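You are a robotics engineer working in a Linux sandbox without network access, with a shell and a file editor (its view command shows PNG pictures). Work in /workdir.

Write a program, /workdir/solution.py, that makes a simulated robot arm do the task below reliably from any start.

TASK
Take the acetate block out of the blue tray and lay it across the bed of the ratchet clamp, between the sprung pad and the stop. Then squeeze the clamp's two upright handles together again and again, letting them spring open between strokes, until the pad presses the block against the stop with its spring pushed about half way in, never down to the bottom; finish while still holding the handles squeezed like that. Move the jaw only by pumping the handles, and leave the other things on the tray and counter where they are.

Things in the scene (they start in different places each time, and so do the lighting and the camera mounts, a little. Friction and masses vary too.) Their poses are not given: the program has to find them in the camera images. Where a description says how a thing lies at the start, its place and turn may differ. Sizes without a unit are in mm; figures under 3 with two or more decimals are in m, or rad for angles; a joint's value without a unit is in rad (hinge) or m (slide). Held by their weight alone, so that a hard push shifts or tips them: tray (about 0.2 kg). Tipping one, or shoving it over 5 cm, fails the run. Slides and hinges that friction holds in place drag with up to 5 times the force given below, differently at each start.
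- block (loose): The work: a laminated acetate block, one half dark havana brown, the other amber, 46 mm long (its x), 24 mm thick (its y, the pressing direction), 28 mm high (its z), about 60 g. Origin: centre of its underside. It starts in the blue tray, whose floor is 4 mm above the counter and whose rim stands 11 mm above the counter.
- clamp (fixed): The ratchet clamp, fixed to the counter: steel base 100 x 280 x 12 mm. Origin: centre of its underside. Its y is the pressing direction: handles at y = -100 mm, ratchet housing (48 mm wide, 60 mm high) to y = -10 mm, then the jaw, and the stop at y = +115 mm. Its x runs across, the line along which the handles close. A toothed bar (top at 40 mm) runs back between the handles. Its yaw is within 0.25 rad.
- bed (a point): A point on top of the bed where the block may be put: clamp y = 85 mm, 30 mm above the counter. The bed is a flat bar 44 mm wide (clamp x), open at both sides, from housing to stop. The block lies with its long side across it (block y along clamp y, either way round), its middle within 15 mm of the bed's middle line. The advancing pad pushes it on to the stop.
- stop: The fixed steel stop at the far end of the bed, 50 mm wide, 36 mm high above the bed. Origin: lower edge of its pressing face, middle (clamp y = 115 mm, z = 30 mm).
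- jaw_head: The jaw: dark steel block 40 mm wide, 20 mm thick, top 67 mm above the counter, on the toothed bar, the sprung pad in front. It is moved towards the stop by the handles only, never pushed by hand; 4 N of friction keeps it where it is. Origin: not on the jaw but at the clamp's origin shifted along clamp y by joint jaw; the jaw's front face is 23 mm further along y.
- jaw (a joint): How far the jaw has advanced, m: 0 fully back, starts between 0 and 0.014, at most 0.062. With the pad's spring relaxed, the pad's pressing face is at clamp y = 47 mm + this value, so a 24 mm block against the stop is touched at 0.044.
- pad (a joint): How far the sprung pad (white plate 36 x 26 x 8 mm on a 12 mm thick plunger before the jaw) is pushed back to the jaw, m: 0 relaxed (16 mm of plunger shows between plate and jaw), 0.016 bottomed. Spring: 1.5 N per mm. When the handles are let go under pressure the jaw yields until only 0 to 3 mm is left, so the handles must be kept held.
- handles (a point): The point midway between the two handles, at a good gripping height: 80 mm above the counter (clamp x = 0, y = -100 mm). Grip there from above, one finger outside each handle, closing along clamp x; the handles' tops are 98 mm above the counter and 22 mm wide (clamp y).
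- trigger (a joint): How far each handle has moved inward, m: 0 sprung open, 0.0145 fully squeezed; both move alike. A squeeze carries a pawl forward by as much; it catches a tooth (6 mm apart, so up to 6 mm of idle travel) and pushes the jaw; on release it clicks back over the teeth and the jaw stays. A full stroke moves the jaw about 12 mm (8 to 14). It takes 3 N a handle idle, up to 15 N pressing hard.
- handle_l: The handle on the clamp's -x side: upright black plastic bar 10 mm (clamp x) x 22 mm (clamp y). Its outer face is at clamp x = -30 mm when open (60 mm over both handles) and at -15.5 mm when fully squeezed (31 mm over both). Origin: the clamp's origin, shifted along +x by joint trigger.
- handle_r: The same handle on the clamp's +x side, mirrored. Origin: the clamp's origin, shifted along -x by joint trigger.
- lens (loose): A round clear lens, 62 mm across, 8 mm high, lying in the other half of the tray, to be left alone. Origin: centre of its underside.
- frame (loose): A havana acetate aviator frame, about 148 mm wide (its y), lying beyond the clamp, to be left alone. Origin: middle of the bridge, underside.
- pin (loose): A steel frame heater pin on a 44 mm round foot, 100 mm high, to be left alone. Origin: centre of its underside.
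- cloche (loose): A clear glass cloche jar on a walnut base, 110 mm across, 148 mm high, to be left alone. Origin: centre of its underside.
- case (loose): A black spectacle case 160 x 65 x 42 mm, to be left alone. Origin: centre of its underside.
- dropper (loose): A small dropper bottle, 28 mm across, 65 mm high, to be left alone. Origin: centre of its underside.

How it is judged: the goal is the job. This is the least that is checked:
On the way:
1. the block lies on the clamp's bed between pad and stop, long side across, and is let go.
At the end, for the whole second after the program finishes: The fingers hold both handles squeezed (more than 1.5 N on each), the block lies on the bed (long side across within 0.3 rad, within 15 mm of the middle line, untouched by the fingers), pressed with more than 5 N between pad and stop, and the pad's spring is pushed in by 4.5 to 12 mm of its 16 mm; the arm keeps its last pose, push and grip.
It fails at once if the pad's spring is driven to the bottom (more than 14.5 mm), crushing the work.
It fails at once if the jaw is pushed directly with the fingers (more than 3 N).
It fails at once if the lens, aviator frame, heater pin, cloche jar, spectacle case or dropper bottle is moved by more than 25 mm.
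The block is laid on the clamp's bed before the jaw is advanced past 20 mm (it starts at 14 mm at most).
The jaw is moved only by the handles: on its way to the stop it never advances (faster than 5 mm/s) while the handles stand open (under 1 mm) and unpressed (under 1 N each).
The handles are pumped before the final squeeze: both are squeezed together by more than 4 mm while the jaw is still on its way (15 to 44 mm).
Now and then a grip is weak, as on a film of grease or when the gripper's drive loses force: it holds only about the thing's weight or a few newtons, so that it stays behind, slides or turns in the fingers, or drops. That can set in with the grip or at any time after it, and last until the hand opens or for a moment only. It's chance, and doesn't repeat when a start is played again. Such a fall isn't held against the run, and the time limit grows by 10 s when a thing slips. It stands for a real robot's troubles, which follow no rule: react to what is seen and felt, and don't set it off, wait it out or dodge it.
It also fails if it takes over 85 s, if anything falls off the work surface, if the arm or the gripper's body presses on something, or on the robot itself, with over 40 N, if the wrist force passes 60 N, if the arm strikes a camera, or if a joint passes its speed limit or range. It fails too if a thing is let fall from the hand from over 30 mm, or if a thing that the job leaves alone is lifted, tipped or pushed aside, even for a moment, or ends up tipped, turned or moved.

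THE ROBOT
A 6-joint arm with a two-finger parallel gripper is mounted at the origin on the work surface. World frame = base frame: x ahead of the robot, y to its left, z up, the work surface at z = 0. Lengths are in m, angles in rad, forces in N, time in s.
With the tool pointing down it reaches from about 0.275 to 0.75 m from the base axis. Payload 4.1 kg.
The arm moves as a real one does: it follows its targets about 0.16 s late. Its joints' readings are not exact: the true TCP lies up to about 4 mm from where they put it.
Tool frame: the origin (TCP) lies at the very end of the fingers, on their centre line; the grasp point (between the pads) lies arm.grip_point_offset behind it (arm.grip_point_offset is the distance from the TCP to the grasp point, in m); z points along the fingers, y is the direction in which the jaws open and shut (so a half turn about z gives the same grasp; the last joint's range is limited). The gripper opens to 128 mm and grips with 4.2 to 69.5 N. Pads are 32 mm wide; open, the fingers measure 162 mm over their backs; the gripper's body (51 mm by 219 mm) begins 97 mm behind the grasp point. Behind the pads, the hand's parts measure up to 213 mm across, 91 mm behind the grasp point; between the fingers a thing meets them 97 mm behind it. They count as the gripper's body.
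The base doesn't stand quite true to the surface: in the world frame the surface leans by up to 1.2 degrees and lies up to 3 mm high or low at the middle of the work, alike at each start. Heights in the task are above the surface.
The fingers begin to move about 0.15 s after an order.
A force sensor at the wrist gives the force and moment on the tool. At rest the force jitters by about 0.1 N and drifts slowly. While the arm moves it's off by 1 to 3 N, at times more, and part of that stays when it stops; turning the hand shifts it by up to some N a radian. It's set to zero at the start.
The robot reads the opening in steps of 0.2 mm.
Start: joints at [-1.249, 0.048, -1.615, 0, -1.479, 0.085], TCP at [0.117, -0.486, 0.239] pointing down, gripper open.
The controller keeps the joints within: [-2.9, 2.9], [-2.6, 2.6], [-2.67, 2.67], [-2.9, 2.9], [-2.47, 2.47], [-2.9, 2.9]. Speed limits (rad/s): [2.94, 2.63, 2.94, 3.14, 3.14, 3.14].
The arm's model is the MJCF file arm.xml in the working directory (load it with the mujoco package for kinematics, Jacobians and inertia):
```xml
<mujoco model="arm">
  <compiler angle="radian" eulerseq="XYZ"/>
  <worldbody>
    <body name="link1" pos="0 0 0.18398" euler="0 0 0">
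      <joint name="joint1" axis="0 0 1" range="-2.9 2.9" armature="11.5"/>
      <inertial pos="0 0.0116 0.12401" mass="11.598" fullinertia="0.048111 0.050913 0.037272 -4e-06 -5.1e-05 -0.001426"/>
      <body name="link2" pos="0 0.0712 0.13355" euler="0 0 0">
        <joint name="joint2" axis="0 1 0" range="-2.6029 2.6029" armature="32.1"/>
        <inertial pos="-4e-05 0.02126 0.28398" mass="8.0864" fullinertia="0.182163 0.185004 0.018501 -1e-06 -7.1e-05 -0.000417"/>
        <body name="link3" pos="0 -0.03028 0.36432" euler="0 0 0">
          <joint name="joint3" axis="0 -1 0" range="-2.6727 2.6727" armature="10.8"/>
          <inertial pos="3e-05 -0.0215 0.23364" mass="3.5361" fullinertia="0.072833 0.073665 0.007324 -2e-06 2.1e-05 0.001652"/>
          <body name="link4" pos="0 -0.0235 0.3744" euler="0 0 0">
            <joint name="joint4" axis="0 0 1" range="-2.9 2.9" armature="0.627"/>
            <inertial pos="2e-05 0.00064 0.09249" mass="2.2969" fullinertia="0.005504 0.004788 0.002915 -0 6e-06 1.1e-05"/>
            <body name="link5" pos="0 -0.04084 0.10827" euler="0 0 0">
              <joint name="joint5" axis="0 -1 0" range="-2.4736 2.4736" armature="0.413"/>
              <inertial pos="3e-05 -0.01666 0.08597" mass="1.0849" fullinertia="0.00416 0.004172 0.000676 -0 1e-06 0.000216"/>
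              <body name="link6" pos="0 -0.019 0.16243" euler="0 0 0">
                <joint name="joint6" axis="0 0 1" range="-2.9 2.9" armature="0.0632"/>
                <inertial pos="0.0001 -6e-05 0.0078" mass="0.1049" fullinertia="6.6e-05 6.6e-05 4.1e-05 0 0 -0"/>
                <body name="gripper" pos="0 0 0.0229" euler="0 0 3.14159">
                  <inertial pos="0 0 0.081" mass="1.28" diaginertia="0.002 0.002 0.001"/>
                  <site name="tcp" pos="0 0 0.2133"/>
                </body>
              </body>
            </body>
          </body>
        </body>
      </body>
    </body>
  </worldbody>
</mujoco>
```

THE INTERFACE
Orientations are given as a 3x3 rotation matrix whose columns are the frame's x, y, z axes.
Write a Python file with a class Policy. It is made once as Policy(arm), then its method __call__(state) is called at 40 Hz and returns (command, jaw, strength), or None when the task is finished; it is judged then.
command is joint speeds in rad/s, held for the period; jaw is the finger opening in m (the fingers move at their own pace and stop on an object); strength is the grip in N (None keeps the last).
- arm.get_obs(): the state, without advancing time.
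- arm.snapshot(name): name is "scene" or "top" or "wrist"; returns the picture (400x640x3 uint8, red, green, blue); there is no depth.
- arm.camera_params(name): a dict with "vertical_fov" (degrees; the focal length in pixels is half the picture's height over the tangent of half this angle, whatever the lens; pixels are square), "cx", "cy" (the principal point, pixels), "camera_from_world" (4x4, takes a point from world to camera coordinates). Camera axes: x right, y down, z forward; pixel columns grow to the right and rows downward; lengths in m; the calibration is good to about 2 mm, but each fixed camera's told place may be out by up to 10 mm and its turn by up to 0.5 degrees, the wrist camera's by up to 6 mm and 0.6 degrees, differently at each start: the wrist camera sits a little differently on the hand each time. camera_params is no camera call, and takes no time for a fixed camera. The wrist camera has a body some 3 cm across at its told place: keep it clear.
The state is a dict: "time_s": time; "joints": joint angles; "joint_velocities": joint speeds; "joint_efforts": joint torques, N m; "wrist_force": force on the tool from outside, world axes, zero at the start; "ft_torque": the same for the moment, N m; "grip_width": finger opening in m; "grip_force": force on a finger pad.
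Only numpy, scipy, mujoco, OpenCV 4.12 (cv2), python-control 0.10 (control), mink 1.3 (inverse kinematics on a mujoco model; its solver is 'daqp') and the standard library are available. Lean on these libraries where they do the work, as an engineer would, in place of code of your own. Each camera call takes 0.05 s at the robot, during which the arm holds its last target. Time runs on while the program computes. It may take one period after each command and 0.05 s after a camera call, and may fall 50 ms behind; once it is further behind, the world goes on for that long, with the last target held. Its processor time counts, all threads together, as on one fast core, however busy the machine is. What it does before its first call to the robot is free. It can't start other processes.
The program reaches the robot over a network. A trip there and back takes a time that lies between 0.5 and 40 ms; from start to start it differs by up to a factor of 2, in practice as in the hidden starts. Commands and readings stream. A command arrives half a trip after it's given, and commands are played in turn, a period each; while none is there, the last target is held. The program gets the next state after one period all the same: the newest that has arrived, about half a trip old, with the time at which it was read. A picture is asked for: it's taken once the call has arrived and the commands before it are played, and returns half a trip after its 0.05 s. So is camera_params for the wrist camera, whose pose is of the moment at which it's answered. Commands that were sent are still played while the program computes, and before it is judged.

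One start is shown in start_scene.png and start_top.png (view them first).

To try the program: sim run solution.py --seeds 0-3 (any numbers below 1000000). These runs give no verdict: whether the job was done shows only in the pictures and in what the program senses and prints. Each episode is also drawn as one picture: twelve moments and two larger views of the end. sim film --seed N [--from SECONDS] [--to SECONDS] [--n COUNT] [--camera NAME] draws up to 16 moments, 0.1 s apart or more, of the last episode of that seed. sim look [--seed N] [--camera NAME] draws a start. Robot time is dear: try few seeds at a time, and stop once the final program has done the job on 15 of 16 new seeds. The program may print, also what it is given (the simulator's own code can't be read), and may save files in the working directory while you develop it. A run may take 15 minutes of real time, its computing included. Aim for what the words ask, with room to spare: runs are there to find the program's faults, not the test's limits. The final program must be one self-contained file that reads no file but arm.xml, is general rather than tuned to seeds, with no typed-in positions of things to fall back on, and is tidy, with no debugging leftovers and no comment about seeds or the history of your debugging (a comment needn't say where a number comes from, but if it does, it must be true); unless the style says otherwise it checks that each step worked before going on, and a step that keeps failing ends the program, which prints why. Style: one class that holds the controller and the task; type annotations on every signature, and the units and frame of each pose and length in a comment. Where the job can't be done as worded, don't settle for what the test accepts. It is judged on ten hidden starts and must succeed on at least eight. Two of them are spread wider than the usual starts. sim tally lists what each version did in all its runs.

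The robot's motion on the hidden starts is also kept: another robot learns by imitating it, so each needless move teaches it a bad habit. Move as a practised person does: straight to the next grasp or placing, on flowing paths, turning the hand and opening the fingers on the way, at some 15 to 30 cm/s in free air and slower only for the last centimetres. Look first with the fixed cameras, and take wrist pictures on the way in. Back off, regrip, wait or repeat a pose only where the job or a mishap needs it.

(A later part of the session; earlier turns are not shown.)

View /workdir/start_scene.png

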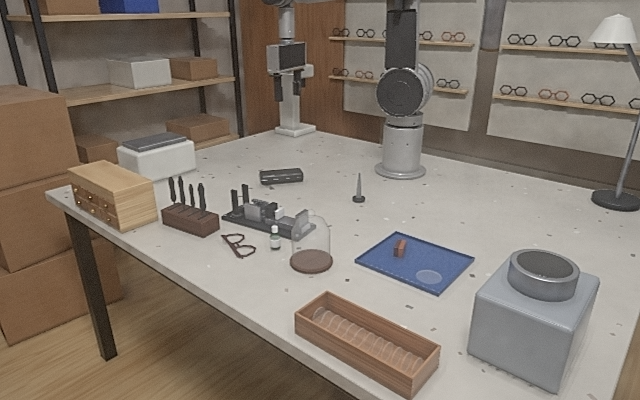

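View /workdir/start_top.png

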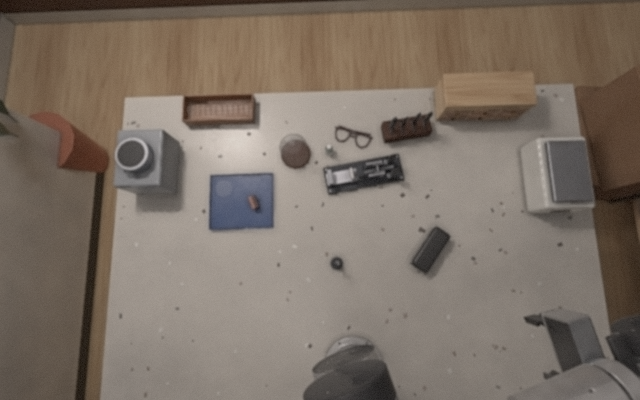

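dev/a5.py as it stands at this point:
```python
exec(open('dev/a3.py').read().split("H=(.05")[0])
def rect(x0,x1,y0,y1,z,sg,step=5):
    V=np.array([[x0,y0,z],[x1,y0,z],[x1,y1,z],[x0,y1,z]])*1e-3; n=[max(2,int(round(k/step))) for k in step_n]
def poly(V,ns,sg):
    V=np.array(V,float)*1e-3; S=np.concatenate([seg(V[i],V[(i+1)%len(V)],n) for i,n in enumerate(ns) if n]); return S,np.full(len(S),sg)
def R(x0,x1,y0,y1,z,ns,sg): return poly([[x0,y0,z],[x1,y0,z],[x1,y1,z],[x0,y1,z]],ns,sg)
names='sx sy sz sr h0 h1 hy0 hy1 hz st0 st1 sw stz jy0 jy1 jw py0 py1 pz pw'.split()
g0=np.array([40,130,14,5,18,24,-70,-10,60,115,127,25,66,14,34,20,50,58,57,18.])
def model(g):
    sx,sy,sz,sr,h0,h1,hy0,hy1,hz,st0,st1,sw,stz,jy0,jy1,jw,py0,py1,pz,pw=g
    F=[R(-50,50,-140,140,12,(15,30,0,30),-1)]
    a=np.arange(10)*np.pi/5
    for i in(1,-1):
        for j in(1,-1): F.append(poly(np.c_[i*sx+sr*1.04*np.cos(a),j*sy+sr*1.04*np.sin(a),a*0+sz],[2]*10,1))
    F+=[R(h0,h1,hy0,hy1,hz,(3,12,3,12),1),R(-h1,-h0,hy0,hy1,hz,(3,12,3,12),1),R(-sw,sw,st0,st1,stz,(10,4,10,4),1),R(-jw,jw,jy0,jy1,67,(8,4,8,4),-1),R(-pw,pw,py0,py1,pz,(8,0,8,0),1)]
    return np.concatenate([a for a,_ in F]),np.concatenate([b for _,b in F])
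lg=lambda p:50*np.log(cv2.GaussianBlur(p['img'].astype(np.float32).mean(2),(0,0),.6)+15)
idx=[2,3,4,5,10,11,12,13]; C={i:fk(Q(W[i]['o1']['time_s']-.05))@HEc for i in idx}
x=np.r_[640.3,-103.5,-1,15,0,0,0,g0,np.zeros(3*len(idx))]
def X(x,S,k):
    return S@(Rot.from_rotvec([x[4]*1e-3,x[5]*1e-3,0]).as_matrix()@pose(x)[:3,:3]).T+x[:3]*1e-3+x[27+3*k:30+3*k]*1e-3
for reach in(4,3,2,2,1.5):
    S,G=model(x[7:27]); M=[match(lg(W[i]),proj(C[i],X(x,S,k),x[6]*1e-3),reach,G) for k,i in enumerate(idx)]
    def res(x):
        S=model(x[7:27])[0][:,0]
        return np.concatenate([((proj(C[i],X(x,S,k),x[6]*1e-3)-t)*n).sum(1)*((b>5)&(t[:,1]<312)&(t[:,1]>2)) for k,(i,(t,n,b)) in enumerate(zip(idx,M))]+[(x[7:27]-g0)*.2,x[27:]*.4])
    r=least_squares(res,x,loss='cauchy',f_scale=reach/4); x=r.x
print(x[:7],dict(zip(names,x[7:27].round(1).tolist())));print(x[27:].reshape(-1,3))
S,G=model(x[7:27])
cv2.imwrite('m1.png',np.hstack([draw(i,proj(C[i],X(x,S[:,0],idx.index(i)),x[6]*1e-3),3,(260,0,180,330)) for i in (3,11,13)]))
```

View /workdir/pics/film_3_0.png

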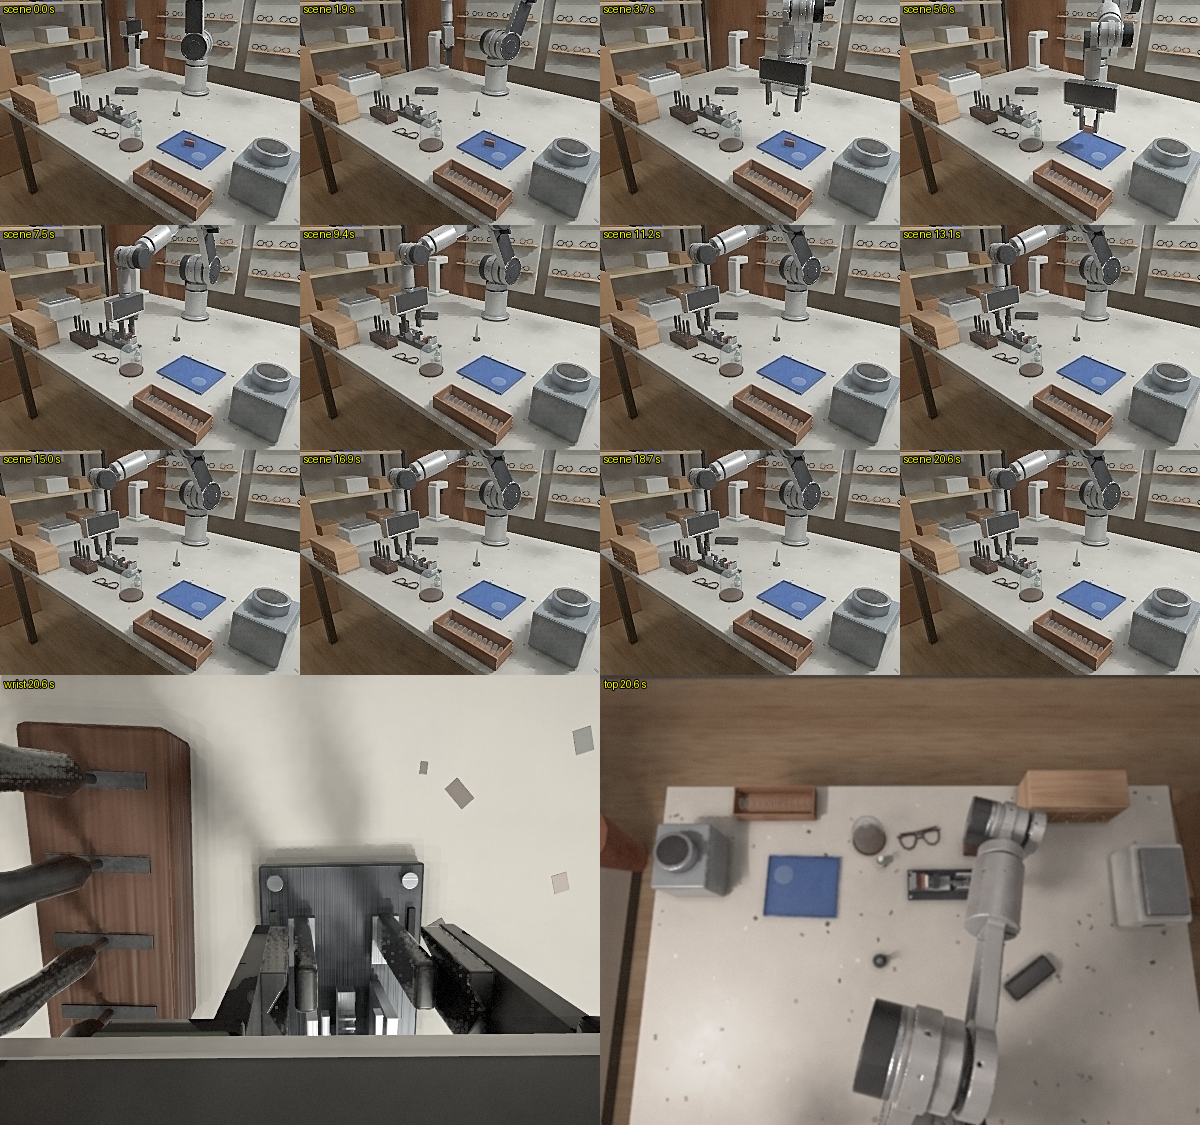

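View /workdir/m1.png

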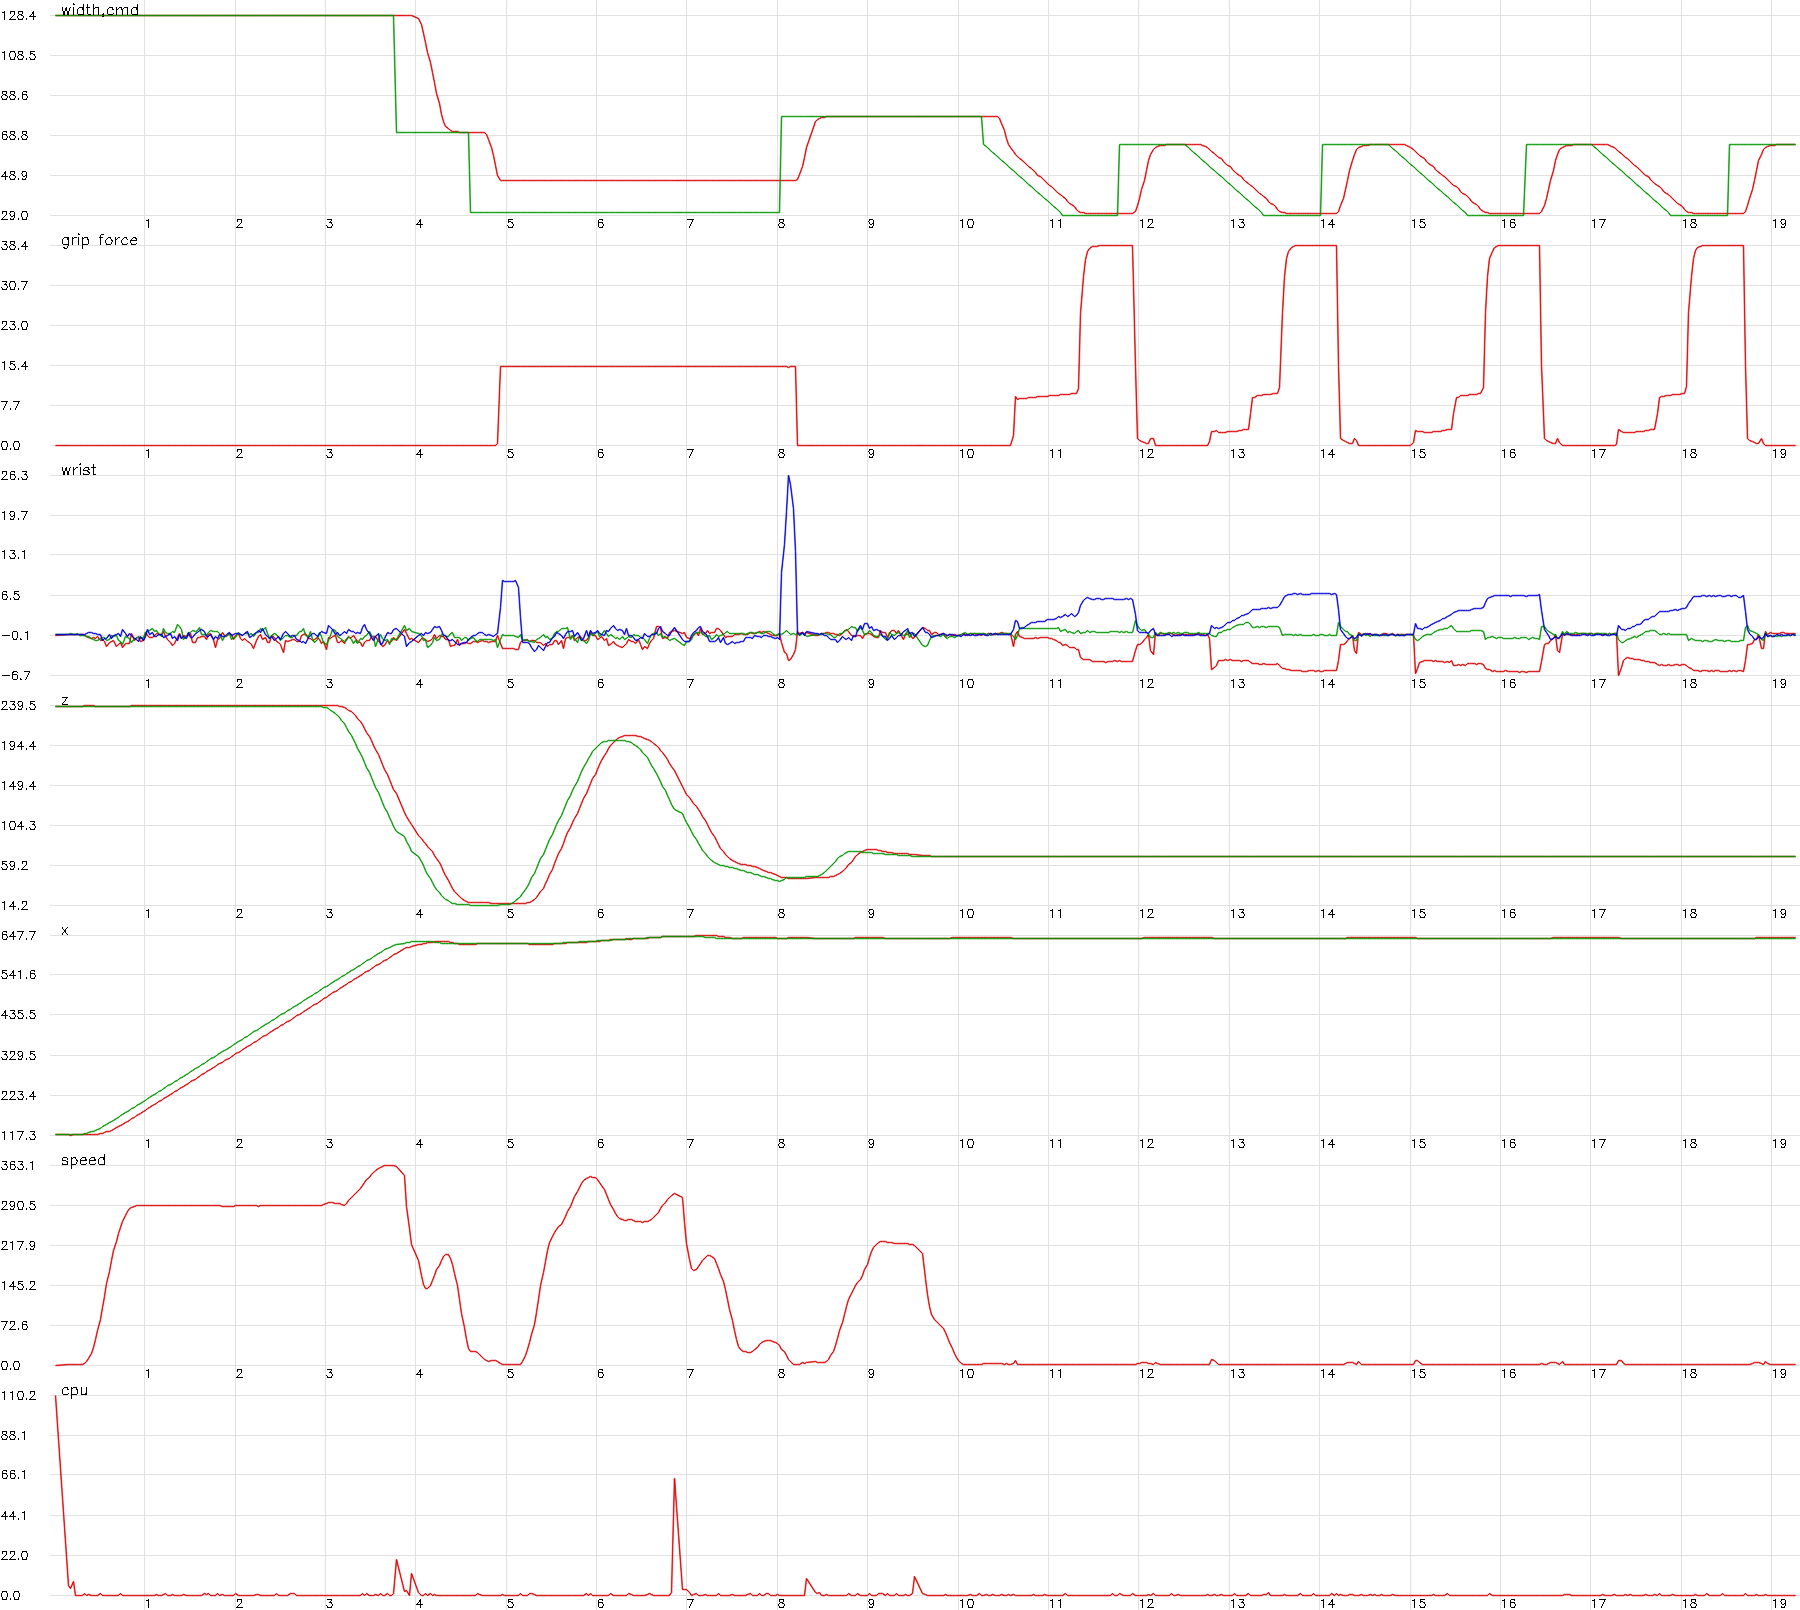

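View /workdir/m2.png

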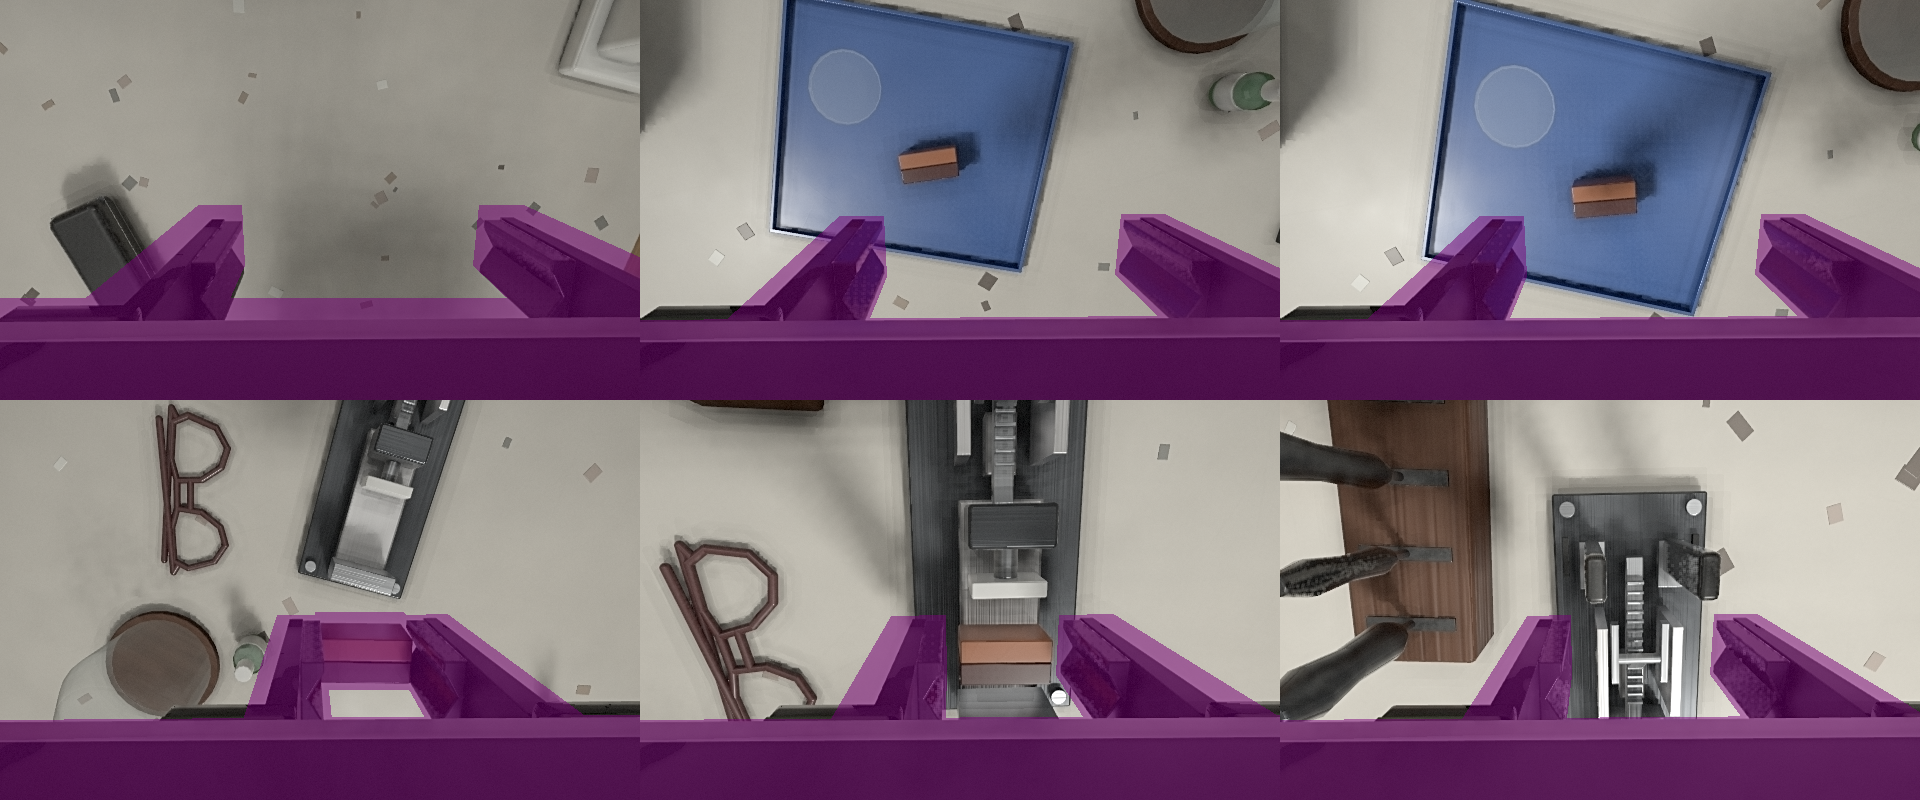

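```bash
cd /workdir; python -c "
import pickle,glob,numpy as np
np.set_printoptions(precision=1,suppress=True)
L,V,N=pickle.load(open(glob.glob('data/r3_*')[0],'rb'))
for l in L:
    if 10.5<l['time_s']<11.5 or 11.85<l['time_s']<12.3 or 12.7<l['time_s']<13.7 or 17.2<l['time_s']<18.2 or 7.9<l['time_s']<8.3: print(f\"{l['time_s']:.3f} {l['jaw']*1e3:.1f} {l['grip_width']*1e3:.2f} {l['grip_force']:.2f}\",l['wrist_force'],l['tcp']*1e3,l['pose'][:3]*1e3)
"; sim film --seed 0 --from 9 --to 20 --n 4 --camera scene
```

```text
7.925 30.0 46.02 15.00 [ 0.   0.5 -0.3] [640.2 -17.   50.2] [639.4 -17.1  43.7]
7.950 30.0 46.02 15.00 [-0.2  0.1 -0.6] [640.  -17.   49.2] [639.4 -17.1  42.9]
7.975 30.0 46.02 15.00 [-0.3 -0.2 -0.7] [639.8 -17.1  48.2] [639.4 -17.1  42.2]
8.000 30.0 46.02 15.00 [-0.3 -0.1 -0.6] [639.7 -17.1  47.3] [639.4 -17.1  41.4]
8.025 30.0 46.02 15.00 [ 0.1  0.1 -0.9] [639.6 -17.1  46.4] [639.4 -17.1  40.6]
8.050 78.0 46.02 15.01 [-1.3 -0.1 10.3] [639.6 -17.2  45.7] [639.4 -17.1  41.3]
8.075 78.0 46.02 15.00 [-3.   0.3 14.9] [639.6 -17.2  45.1] [639.4 -17.1  43.2]
8.100 78.0 46.02 14.99 [-3.2  0.6 20.3] [639.7 -17.2  44.7] [639.4 -17.1  45. ]
8.125 78.0 46.02 14.97 [-4.4  0.3 26.3] [639.8 -17.2  44.4] [639.4 -17.1  45.7]
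8.150 78.0 46.02 15.01 [-4.1  0.  24.8] [639.8 -17.2  44.3] [639.4 -17.1  45.7]
8.175 78.0 46.02 15.00 [-3.3  0.2 20.8] [639.9 -17.2  44.3] [639.4 -17.1  45.7]
8.200 78.0 46.02 15.00 [-2.5 -0.1 13.7] [639.9 -17.2  44.3] [639.4 -17.1  45.7]
8.225 78.0 46.73 0.00 [0.4 0.2 0.1] [639.9 -17.2  44.3] [639.4 -17.1  45.7]
8.250 78.0 49.32 0.00 [ 0.1 -0.2  0. ] [639.9 -17.2  44.3] [639.4 -17.1  45.7]
8.275 78.0 53.10 0.00 [0.4 0.1 0.2] [639.9 -17.2  44.4] [639.4 -17.1  45.7]
10.508 55.0 70.80 0.00 [0.1 0.2 0. ] [ 639.8 -203.8   69.1] [ 639.6 -204.    68.6]
10.533 54.0 67.02 0.00 [ 0.1  0.2 -0.1] [ 639.8 -203.8   69.1] [ 639.6 -204.    68.6]
10.558 53.0 64.19 0.00 [-0.   0.2  0. ] [ 639.8 -203.8   69.1] [ 639.6 -204.    68.6]
10.583 52.0 62.30 0.00 [ 0.1  0.1 -0. ] [ 639.8 -203.9   69. ] [ 639.6 -204.    68.6]
10.608 51.0 60.65 1.89 [-2.  -0.3  0.9] [ 639.7 -203.9   69. ] [ 639.6 -204.    68.6]
10.633 50.0 59.24 9.25 [-0.  -0.9  2.3] [ 639.5 -203.9   69. ] [ 639.6 -204.    68.6]
10.658 49.0 58.06 8.78 [ 0.5 -0.2  2.1] [ 639.5 -203.9   69. ] [ 639.6 -204.    68.6]
10.683 48.0 57.11 8.83 [-0.3  1.   0.9] [ 639.5 -203.9   69. ] [ 639.6 -204.    68.6]
10.708 47.0 55.93 8.94 [-0.6  1.1  1. ] [ 639.5 -203.9   69. ] [ 639.6 -204.    68.6]
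10.733 46.0 54.99 8.98 [-0.7  0.9  1.1] [ 639.5 -203.9   69. ] [ 639.6 -204.    68.6]
10.758 45.0 54.04 9.02 [-0.7  0.9  1.5] [ 639.5 -203.9   69. ] [ 639.6 -204.    68.6]
10.783 44.0 52.86 9.05 [-0.7  0.9  1.7] [ 639.5 -203.9   69. ] [ 639.6 -204.    68.6]
10.808 43.0 51.92 9.09 [-0.7  1.   1.9] [ 639.5 -203.9   69. ] [ 639.6 -204.    68.6]
10.833 42.0 50.98 9.13 [-0.7  1.   1.9] [ 639.5 -203.9   69. ] [ 639.6 -204.    68.6]
10.858 41.0 50.03 9.17 [-0.6  1.   2. ] [ 639.5 -203.9   69. ] [ 639.6 -204.    68.6]
10.883 40.0 48.85 9.21 [-0.6  1.   2.1] [ 639.5 -203.9   69. ] [ 639.6 -204.    68.6]
10.908 39.0 47.91 9.25 [-0.4  1.   2.1] [ 639.5 -203.9   69. ] [ 639.6 -204.    68.6]
10.933 38.0 46.96 9.30 [-0.5  0.9  2.1] [ 639.5 -203.9   69. ] [ 639.6 -204.    68.6]
10.958 37.0 46.02 9.34 [-0.6  1.   2.2] [ 639.5 -203.9   69. ] [ 639.6 -204.    68.6]
10.983 36.0 44.84 9.38 [-0.5  1.   2.4] [ 639.5 -203.9   69. ] [ 639.6 -204.    68.6]
11.008 35.0 43.90 9.42 [-0.6  1.   2.4] [ 639.5 -203.9   69. ] [ 639.6 -204.    68.6]
11.033 34.0 42.95 9.46 [-0.7  0.9  2.5] [ 639.5 -203.9   69. ] [ 639.6 -204.    68.6]
11.058 33.0 42.01 9.50 [-0.8  0.9  2.5] [ 639.5 -203.9   69. ] [ 639.6 -204.    68.6]
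11.083 32.0 40.83 9.54 [-1.1  1.   2.7] [ 639.5 -203.9   69. ] [ 639.6 -204.    68.6]
11.108 31.0 39.88 9.58 [-1.3  1.1  3. ] [ 639.5 -203.9   69. ] [ 639.6 -204.    68.6]
11.133 30.0 38.94 9.62 [-1.3  0.5  2.8] [ 639.5 -203.9   69. ] [ 639.6 -204.    68.6]
11.158 29.0 38.00 9.66 [-1.8  0.7  3. ] [ 639.5 -203.9   69. ] [ 639.6 -204.    68.6]
11.183 29.0 37.05 9.70 [-1.6  0.7  3.2] [ 639.5 -203.9   69. ] [ 639.6 -204.    68.6]
11.208 29.0 35.87 9.73 [-1.8  0.3  3. ] [ 639.5 -203.9   68.9] [ 639.6 -204.    68.6]
11.233 29.0 34.93 9.77 [-2.1  0.4  3.1] [ 639.5 -203.9   68.9] [ 639.6 -204.    68.6]
11.258 29.0 33.98 9.81 [-2.2  0.4  3.5] [ 639.5 -203.9   68.9] [ 639.6 -204.    68.6]
11.283 29.0 33.04 9.84 [-2.2  0.1  3. ] [ 639.5 -204.    68.9] [ 639.6 -204.    68.6]
11.308 29.0 31.86 9.89 [-2.6  0.5  3.1] [ 639.5 -204.    68.9] [ 639.6 -204.    68.6]
11.333 29.0 30.92 10.88 [-2.6  0.6  3.6] [ 639.5 -204.    68.9] [ 639.6 -204.    68.6]
11.358 29.0 30.44 25.24 [-3.9  0.1  4.8] [ 639.5 -204.    68.9] [ 639.6 -204.    68.6]
11.383 29.0 30.21 32.28 [-4.1  0.3  5.6] [ 639.5 -204.    68.9] [ 639.6 -204.    68.6]
11.408 29.0 29.97 35.61 [-4.1  0.3  5.9] [ 639.5 -204.    68.9] [ 639.6 -204.    68.6]
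11.433 29.0 29.97 37.08 [-4.2  0.6  6. ] [ 639.5 -204.    69. ] [ 639.6 -204.    68.6]
11.458 29.0 29.97 37.72 [-4.2  0.3  6. ] [ 639.5 -204.    68.9] [ 639.6 -204.    68.6]
11.483 29.0 29.97 38.00 [-4.5  0.4  5.8] [ 639.5 -204.    68.9] [ 639.6 -204.    68.6]
11.858 64.0 29.97 38.22 [-4.4  0.5  5.9] [ 639.5 -204.    69. ] [ 639.6 -204.    68.6]
11.883 64.0 29.97 38.22 [-4.5  0.4  5.8] [ 639.5 -204.    69. ] [ 639.6 -204.    68.6]
11.908 64.0 29.97 38.22 [-4.5  0.3  5.9] [ 639.5 -204.    69. ] [ 639.6 -204.    68.6]
11.933 64.0 29.97 38.22 [-4.4  0.4  5.8] [ 639.5 -204.    69. ] [ 639.6 -204.    68.6]
11.958 64.0 30.92 15.08 [-2.7  2.3  3.2] [ 639.5 -204.    68.9] [ 639.6 -204.    68.6]
11.983 64.0 33.51 1.16 [-1.7  1.5  0.7] [ 639.6 -204.    68.9] [ 639.6 -204.    68.6]
12.008 64.0 37.05 0.87 [-1.7  0.9  0.3] [ 639.6 -204.    68.9] [ 639.6 -204.    68.6]
12.033 64.0 41.54 0.69 [-1.5  0.6  0.3] [ 639.7 -204.    68.8] [ 639.6 -204.    68.6]
12.058 64.0 46.26 0.51 [-0.8  0.8  0.4] [ 639.8 -204.1   68.8] [ 639.6 -204.    68.6]
12.083 64.0 51.21 0.32 [-0.6  0.4  0.3] [ 639.9 -204.1   68.8] [ 639.6 -204.    68.6]
12.108 64.0 56.17 0.24 [-0.   0.1  0.1] [ 640.  -204.1   68.8] [ 639.6 -204.    68.6]
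12.133 64.0 59.24 1.30 [-2.6 -0.5  0.6] [ 640.  -204.1   68.7] [ 639.6 -204.    68.6]
12.158 64.0 61.36 1.33 [-3.3 -0.6  0.9] [ 639.9 -204.1   68.7] [ 639.6 -204.    68.6]
12.183 64.0 62.30 0.00 [ 0.2  0.4 -0.1] [ 640.1 -204.2   68.7] [ 639.6 -204.    68.6]
12.208 64.0 63.01 0.00 [-0.1 -0.1 -0.2] [ 640.1 -204.2   68.7] [ 639.6 -204.    68.6]
12.233 64.0 63.48 0.00 [ 0.1  0.3 -0.1] [ 640.1 -204.2   68.7] [ 639.6 -204.    68.6]
12.258 64.0 63.72 0.00 [ 0.1  0.2 -0.2] [ 640.1 -204.2   68.7] [ 639.6 -204.    68.6]
12.283 64.0 63.72 0.00 [ 0.   0.1 -0.2] [ 640.1 -204.2   68.7] [ 639.6 -204.    68.6]
12.708 56.0 63.72 0.00 [ 0.1  0.2 -0.1] [ 640.1 -204.2   68.7] [ 639.6 -204.    68.6]
12.733 55.0 63.01 0.00 [-0.1  0.2 -0.2] [ 640.1 -204.2   68.7] [ 639.6 -204.    68.6]
12.758 54.0 62.30 0.00 [ 0.   0.1 -0.1] [ 640.1 -204.2   68.7] [ 639.6 -204.    68.6]
12.783 53.0 61.60 0.69 [-0.7  0.1  0.1] [ 640.1 -204.2   68.7] [ 639.6 -204.    68.6]
12.808 52.0 60.65 2.63 [-5.9 -0.2  1.5] [ 639.9 -204.2   68.7] [ 639.6 -204.    68.6]
12.833 51.0 59.71 2.54 [-5.4 -0.3  0.9] [ 639.7 -204.2   68.7] [ 639.6 -204.    68.6]
12.858 50.0 58.76 2.75 [-5.1 -0.4  1.1] [ 639.6 -204.2   68.7] [ 639.6 -204.    68.6]
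12.883 49.0 57.82 2.48 [-4.4  0.3  0.9] [ 639.6 -204.2   68.7] [ 639.6 -204.    68.6]
12.908 48.0 56.88 2.47 [-4.3  0.3  1.2] [ 639.6 -204.2   68.7] [ 639.6 -204.    68.6]
12.933 47.0 55.70 2.41 [-4.3  0.6  1.3] [ 639.6 -204.2   68.7] [ 639.6 -204.    68.6]
12.958 46.0 54.75 2.46 [-4.1  0.6  1.6] [ 639.6 -204.2   68.7] [ 639.6 -204.    68.6]
12.983 45.0 53.81 2.50 [-4.3  0.8  1.9] [ 639.6 -204.2   68.7] [ 639.6 -204.    68.6]
13.008 44.0 52.86 2.54 [-4.2  0.8  2. ] [ 639.6 -204.2   68.7] [ 639.6 -204.    68.6]
13.033 43.0 51.68 2.58 [-4.3  1.1  2.2] [ 639.6 -204.2   68.7] [ 639.6 -204.    68.6]
13.058 42.0 50.74 2.62 [-4.4  1.2  2.3] [ 639.6 -204.2   68.7] [ 639.6 -204.    68.6]
13.083 41.0 49.80 2.65 [-4.3  1.4  2.7] [ 639.6 -204.2   68.7] [ 639.6 -204.    68.6]
13.108 40.0 48.85 2.70 [-4.3  1.6  2.7] [ 639.6 -204.2   68.7] [ 639.6 -204.    68.6]
13.133 39.0 47.91 2.74 [-4.4  1.7  3.1] [ 639.6 -204.2   68.7] [ 639.6 -204.    68.6]
13.158 38.0 46.73 2.93 [-4.4  1.7  3.2] [ 639.6 -204.1   68.7] [ 639.6 -204.    68.6]
13.183 37.0 45.78 2.93 [-4.4  1.9  3.3] [ 639.6 -204.2   68.7] [ 639.6 -204.    68.6]
13.208 36.0 44.84 3.01 [-4.2  2.   3.5] [ 639.6 -204.1   68.7] [ 639.6 -204.    68.6]
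13.233 35.0 43.90 6.05 [-4.7  1.6  3.8] [ 639.6 -204.1   68.7] [ 639.6 -204.    68.6]
13.258 34.0 42.95 9.11 [-4.8  1.2  4.1] [ 639.6 -204.1   68.7] [ 639.6 -204.    68.6]
13.283 33.0 42.01 9.17 [-4.9  1.1  4.1] [ 639.6 -204.2   68.7] [ 639.6 -204.    68.6]
13.308 32.0 40.83 9.50 [-4.8  1.2  4.1] [ 639.6 -204.2   68.7] [ 639.6 -204.    68.6]
13.333 31.0 39.88 9.56 [-4.9  1.2  4.2] [ 639.6 -204.1   68.7] [ 639.6 -204.    68.6]
13.358 30.0 38.94 9.59 [-4.9  1.2  4.3] [ 639.6 -204.2   68.7] [ 639.6 -204.    68.6]
13.383 29.0 38.00 9.63 [-4.8  1.2  4.2] [ 639.6 -204.1   68.7] [ 639.6 -204.    68.6]
13.408 29.0 37.05 9.67 [-4.9  1.1  4.3] [ 639.6 -204.2   68.7] [ 639.6 -204.    68.6]
13.433 29.0 35.87 9.72 [-5.   1.3  4.4] [ 639.6 -204.2   68.7] [ 639.6 -204.    68.6]
13.458 29.0 34.93 9.76 [-4.9  1.3  4.4] [ 639.6 -204.2   68.7] [ 639.6 -204.    68.6]
13.483 29.0 33.98 9.80 [-5.   1.3  4.4] [ 639.6 -204.2   68.7] [ 639.6 -204.    68.6]
13.508 29.0 33.04 9.84 [-4.9  1.3  4.5] [ 639.6 -204.1   68.7] [ 639.6 -204.    68.6]
13.533 29.0 31.86 9.88 [-4.9  1.3  4.4] [ 639.6 -204.2   68.7] [ 639.6 -204.    68.6]
13.558 29.0 30.92 11.12 [-5.1  1.2  4.8] [ 639.6 -204.2   68.7] [ 639.6 -204.    68.6]
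13.583 29.0 30.44 25.41 [-5.6 -0.1  5.6] [ 639.5 -204.2   68.7] [ 639.6 -204.    68.6]
13.608 29.0 30.21 32.41 [-5.7 -0.   6.3] [ 639.5 -204.2   68.7] [ 639.6 -204.    68.6]
13.633 29.0 29.97 35.73 [-5.9  0.1  6.5] [ 639.5 -204.2   68.7] [ 639.6 -204.    68.6]
13.658 29.0 29.97 37.20 [-5.8 -0.1  6.6] [ 639.5 -204.2   68.7] [ 639.6 -204.    68.6]
13.683 29.0 29.97 37.84 [-5.9  0.   6.6] [ 639.5 -204.2   68.7] [ 639.6 -204.    68.6]
17.208 56.0 63.72 0.00 [ 0.1  0.1 -0.2] [ 640.1 -204.4   68.7] [ 639.6 -204.    68.6]
17.233 55.0 63.01 0.00 [-0.  -0.1 -0.1] [ 640.1 -204.4   68.7] [ 639.6 -204.    68.6]
17.258 54.0 62.30 0.00 [ 0.1  0.1 -0.1] [ 640.1 -204.4   68.7] [ 639.6 -204.    68.6]
17.283 53.0 61.60 0.18 [ 0.1  0.2 -0.1] [ 640.1 -204.4   68.7] [ 639.6 -204.    68.6]
17.308 52.0 60.65 2.91 [-6.7 -0.8  1.5] [ 639.9 -204.4   68.6] [ 639.6 -204.    68.6]
17.333 51.0 59.71 2.56 [-5.4 -1.3  0.8] [ 639.7 -204.4   68.7] [ 639.6 -204.    68.6]
17.358 50.0 58.76 2.43 [-4.2 -1.4  0.8] [ 639.6 -204.4   68.7] [ 639.6 -204.    68.6]
17.383 49.0 57.82 2.49 [-4.  -1.   0.7] [ 639.6 -204.4   68.7] [ 639.6 -204.    68.6]
17.408 48.0 56.88 2.45 [-3.9 -0.8  0.9] [ 639.6 -204.4   68.7] [ 639.6 -204.    68.6]
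17.433 47.0 55.70 2.39 [-4.  -0.7  0.9] [ 639.6 -204.4   68.7] [ 639.6 -204.    68.6]
17.458 46.0 54.75 2.45 [-4.1 -0.5  1.3] [ 639.6 -204.4   68.7] [ 639.6 -204.    68.6]
17.483 45.0 53.81 2.49 [-4.1 -0.4  1.3] [ 639.6 -204.4   68.7] [ 639.6 -204.    68.6]
17.508 44.0 52.86 2.52 [-4.2 -0.4  1.6] [ 639.6 -204.4   68.7] [ 639.6 -204.    68.6]
17.533 43.0 51.68 2.56 [-4.2 -0.2  1.6] [ 639.6 -204.4   68.7] [ 639.6 -204.    68.6]
17.558 42.0 50.74 2.60 [-4.4 -0.1  1.9] [ 639.6 -204.4   68.7] [ 639.6 -204.    68.6]
17.583 41.0 49.80 2.65 [-4.4  0.1  2.2] [ 639.6 -204.4   68.7] [ 639.6 -204.    68.6]
17.608 40.0 48.85 2.69 [-4.5  0.5  2.4] [ 639.6 -204.4   68.7] [ 639.6 -204.    68.6]
17.633 39.0 47.91 2.73 [-4.4  0.5  2.5] [ 639.6 -204.4   68.7] [ 639.6 -204.    68.6]
17.658 38.0 46.73 2.92 [-4.6  0.6  2.8] [ 639.6 -204.4   68.7] [ 639.6 -204.    68.6]
17.683 37.0 45.78 2.92 [-4.7  0.7  2.9] [ 639.6 -204.4   68.7] [ 639.6 -204.    68.6]
17.708 36.0 44.84 2.99 [-4.6  0.7  3. ] [ 639.6 -204.4   68.7] [ 639.6 -204.    68.6]
17.733 35.0 43.90 6.02 [-5.   0.4  3.4] [ 639.6 -204.4   68.7] [ 639.6 -204.    68.6]
17.758 34.0 42.95 9.09 [-5.1 -0.1  3.8] [ 639.6 -204.4   68.7] [ 639.6 -204.    68.6]
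17.783 33.0 42.01 9.29 [-5.  -0.1  3.8] [ 639.6 -204.4   68.7] [ 639.6 -204.    68.6]
17.808 32.0 40.83 9.37 [-5.1  0.1  3.7] [ 639.6 -204.4   68.7] [ 639.6 -204.    68.6]
17.833 31.0 39.88 9.51 [-5.1  0.   3.9] [ 639.6 -204.4   68.7] [ 639.6 -204.    68.6]
17.858 30.0 38.94 9.54 [-5.   0.1  3.8] [ 639.6 -204.4   68.7] [ 639.6 -204.    68.6]
17.883 29.0 38.00 9.59 [-5.1  0.   3.9] [ 639.6 -204.4   68.7] [ 639.6 -204.    68.6]
17.908 29.0 37.05 9.63 [-5.1  0.   3.9] [ 639.6 -204.4   68.7] [ 639.6 -204.    68.6]
17.933 29.0 35.87 9.67 [-5.   0.1  4.1] [ 639.6 -204.4   68.7] [ 639.6 -204.    68.6]
17.958 29.0 34.93 9.71 [-5. -0.  4.] [ 639.6 -204.4   68.7] [ 639.6 -204.    68.6]
17.983 29.0 33.98 9.75 [-5.1  0.   4.1] [ 639.6 -204.4   68.7] [ 639.6 -204.    68.6]
18.008 29.0 33.04 9.79 [-5.  -0.   4.3] [ 639.6 -204.4   68.7] [ 639.6 -204.    68.6]
18.033 29.0 31.86 9.84 [-5.  -0.   4.3] [ 639.6 -204.4   68.7] [ 639.6 -204.    68.6]
18.058 29.0 30.92 11.14 [-5.1 -0.   4.4] [ 639.6 -204.4   68.7] [ 639.6 -204.    68.6]
18.083 29.0 30.44 25.41 [-5.5 -1.   5. ] [ 639.5 -204.4   68.7] [ 639.6 -204.    68.6]
18.108 29.0 30.21 32.43 [-5.7 -0.8  5.8] [ 639.5 -204.4   68.7] [ 639.6 -204.    68.6]
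18.133 29.0 29.97 35.76 [-5.9 -0.9  6.2] [ 639.5 -204.4   68.7] [ 639.6 -204.    68.6]
18.158 29.0 29.97 37.23 [-6.  -1.   6.3] [ 639.5 -204.4   68.7] [ 639.6 -204.    68.6]
18.183 29.0 29.97 37.88 [-5.9 -1.1  6.2] [ 639.5 -204.4   68.7] [ 639.6 -204.    68.6]
picture: /workdir/pics/part_0_0.png
```

```bash
cd /workdir; sim film --seed 0 --from 10.3 --to 19.3 --n 9 --camera wrist; cp pics/part_0_0.png m2.png; sim film --seed 0 --from 10.3 --to 19.3 --n 5 --camera top; ls -t pics | head -3
```

```text
picture: /workdir/pics/part_1_0.png
picture: /workdir/pics/part_2_0.png
part_2_0.png
part_1_0.png
part_0_0.png
```

View /workdir/pics/part_1_0.png

View /workdir/pics/part_2_0.png

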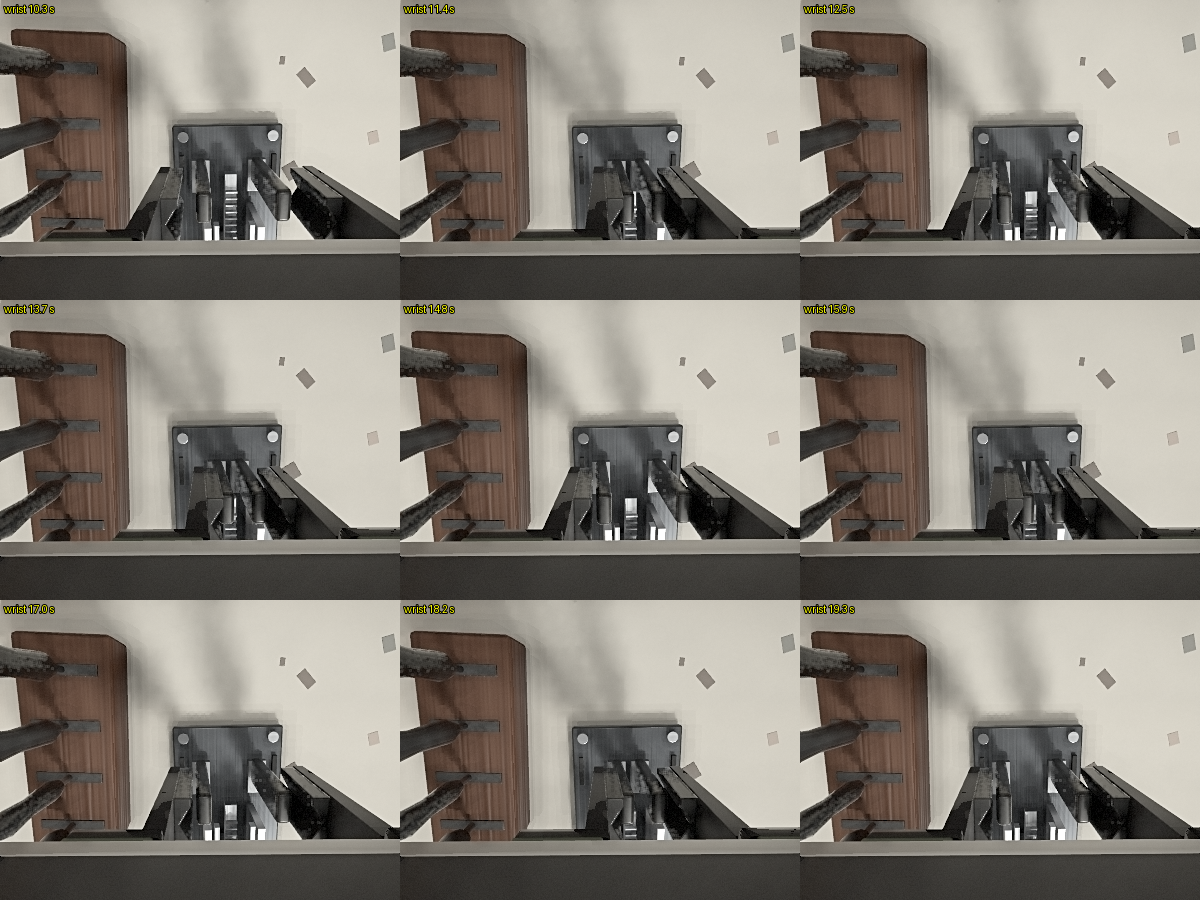

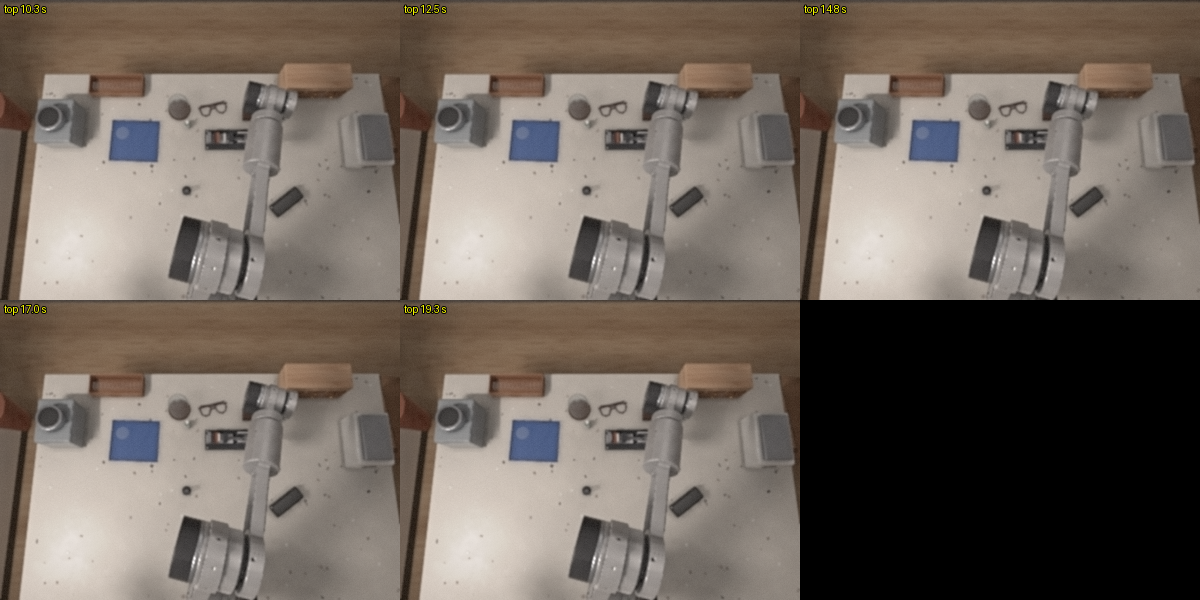

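```bash
cd /workdir; sed -e "s/names='sx/names='bw bl bz sx/; s/g0=np.array(\[40/g0=np.array([50,140,11,40/; s/    sx,sy,sz/    bw,bl,bz,sx,sy,sz/; s/R(-50,50,-140,140,12/R(-bw,bw,-bl,bl,bz/; s/27/30/g; s/30+3\*k:30+3\*k/30+3*k:33+3*k/; s/115,130/115,128/; s/(x\[7:30\]-g0)\*.2/(x[7:30]-g0)*WW/; s/^idx=/WW=np.full(23,.2);WW[[2,3,4,10,11,12,15]]=30\nidx=/; s/x\[30:\]\*.4\]/x[30:]*.4,x[6:7]*.3]/" dev/a5.py > dev/a6.py; python dev/a6.py | tail -9
```

```text
[ 640.07 -104.03    2.08   16.57  -16.8   -13.61    4.75] {'bw': 50.0, 'bl': 140.2, 'bz': 9.2, 'sx': 40.0, 'sy': 130.0, 'sz': 15.6, 'sr': 4.9, 'h0': 18.0, 'h1': 24.1, 'hy0': -65.5, 'hy1': -10.0, 'hz': 60.0, 'st0': 115.4, 'st1': 128.3, 'sw': 24.3, 'stz': 66.0, 'jy0': 10.2, 'jy1': 28.1, 'jw': 19.8, 'py0': 46.3, 'py1': 54.1, 'pz': 59.9, 'pw': 18.0}
[[ 0.31  1.58 -1.14]
 [-0.84 -0.55 -0.15]
 [-0.67  0.09 -0.06]
 [ 2.01 -0.1   1.59]
 [ 0.24 -0.42  0.7 ]
 [ 0.68  0.69  0.19]
 [ 0.01 -2.56  0.07]
 [-1.57  0.22 -0.66]]
```

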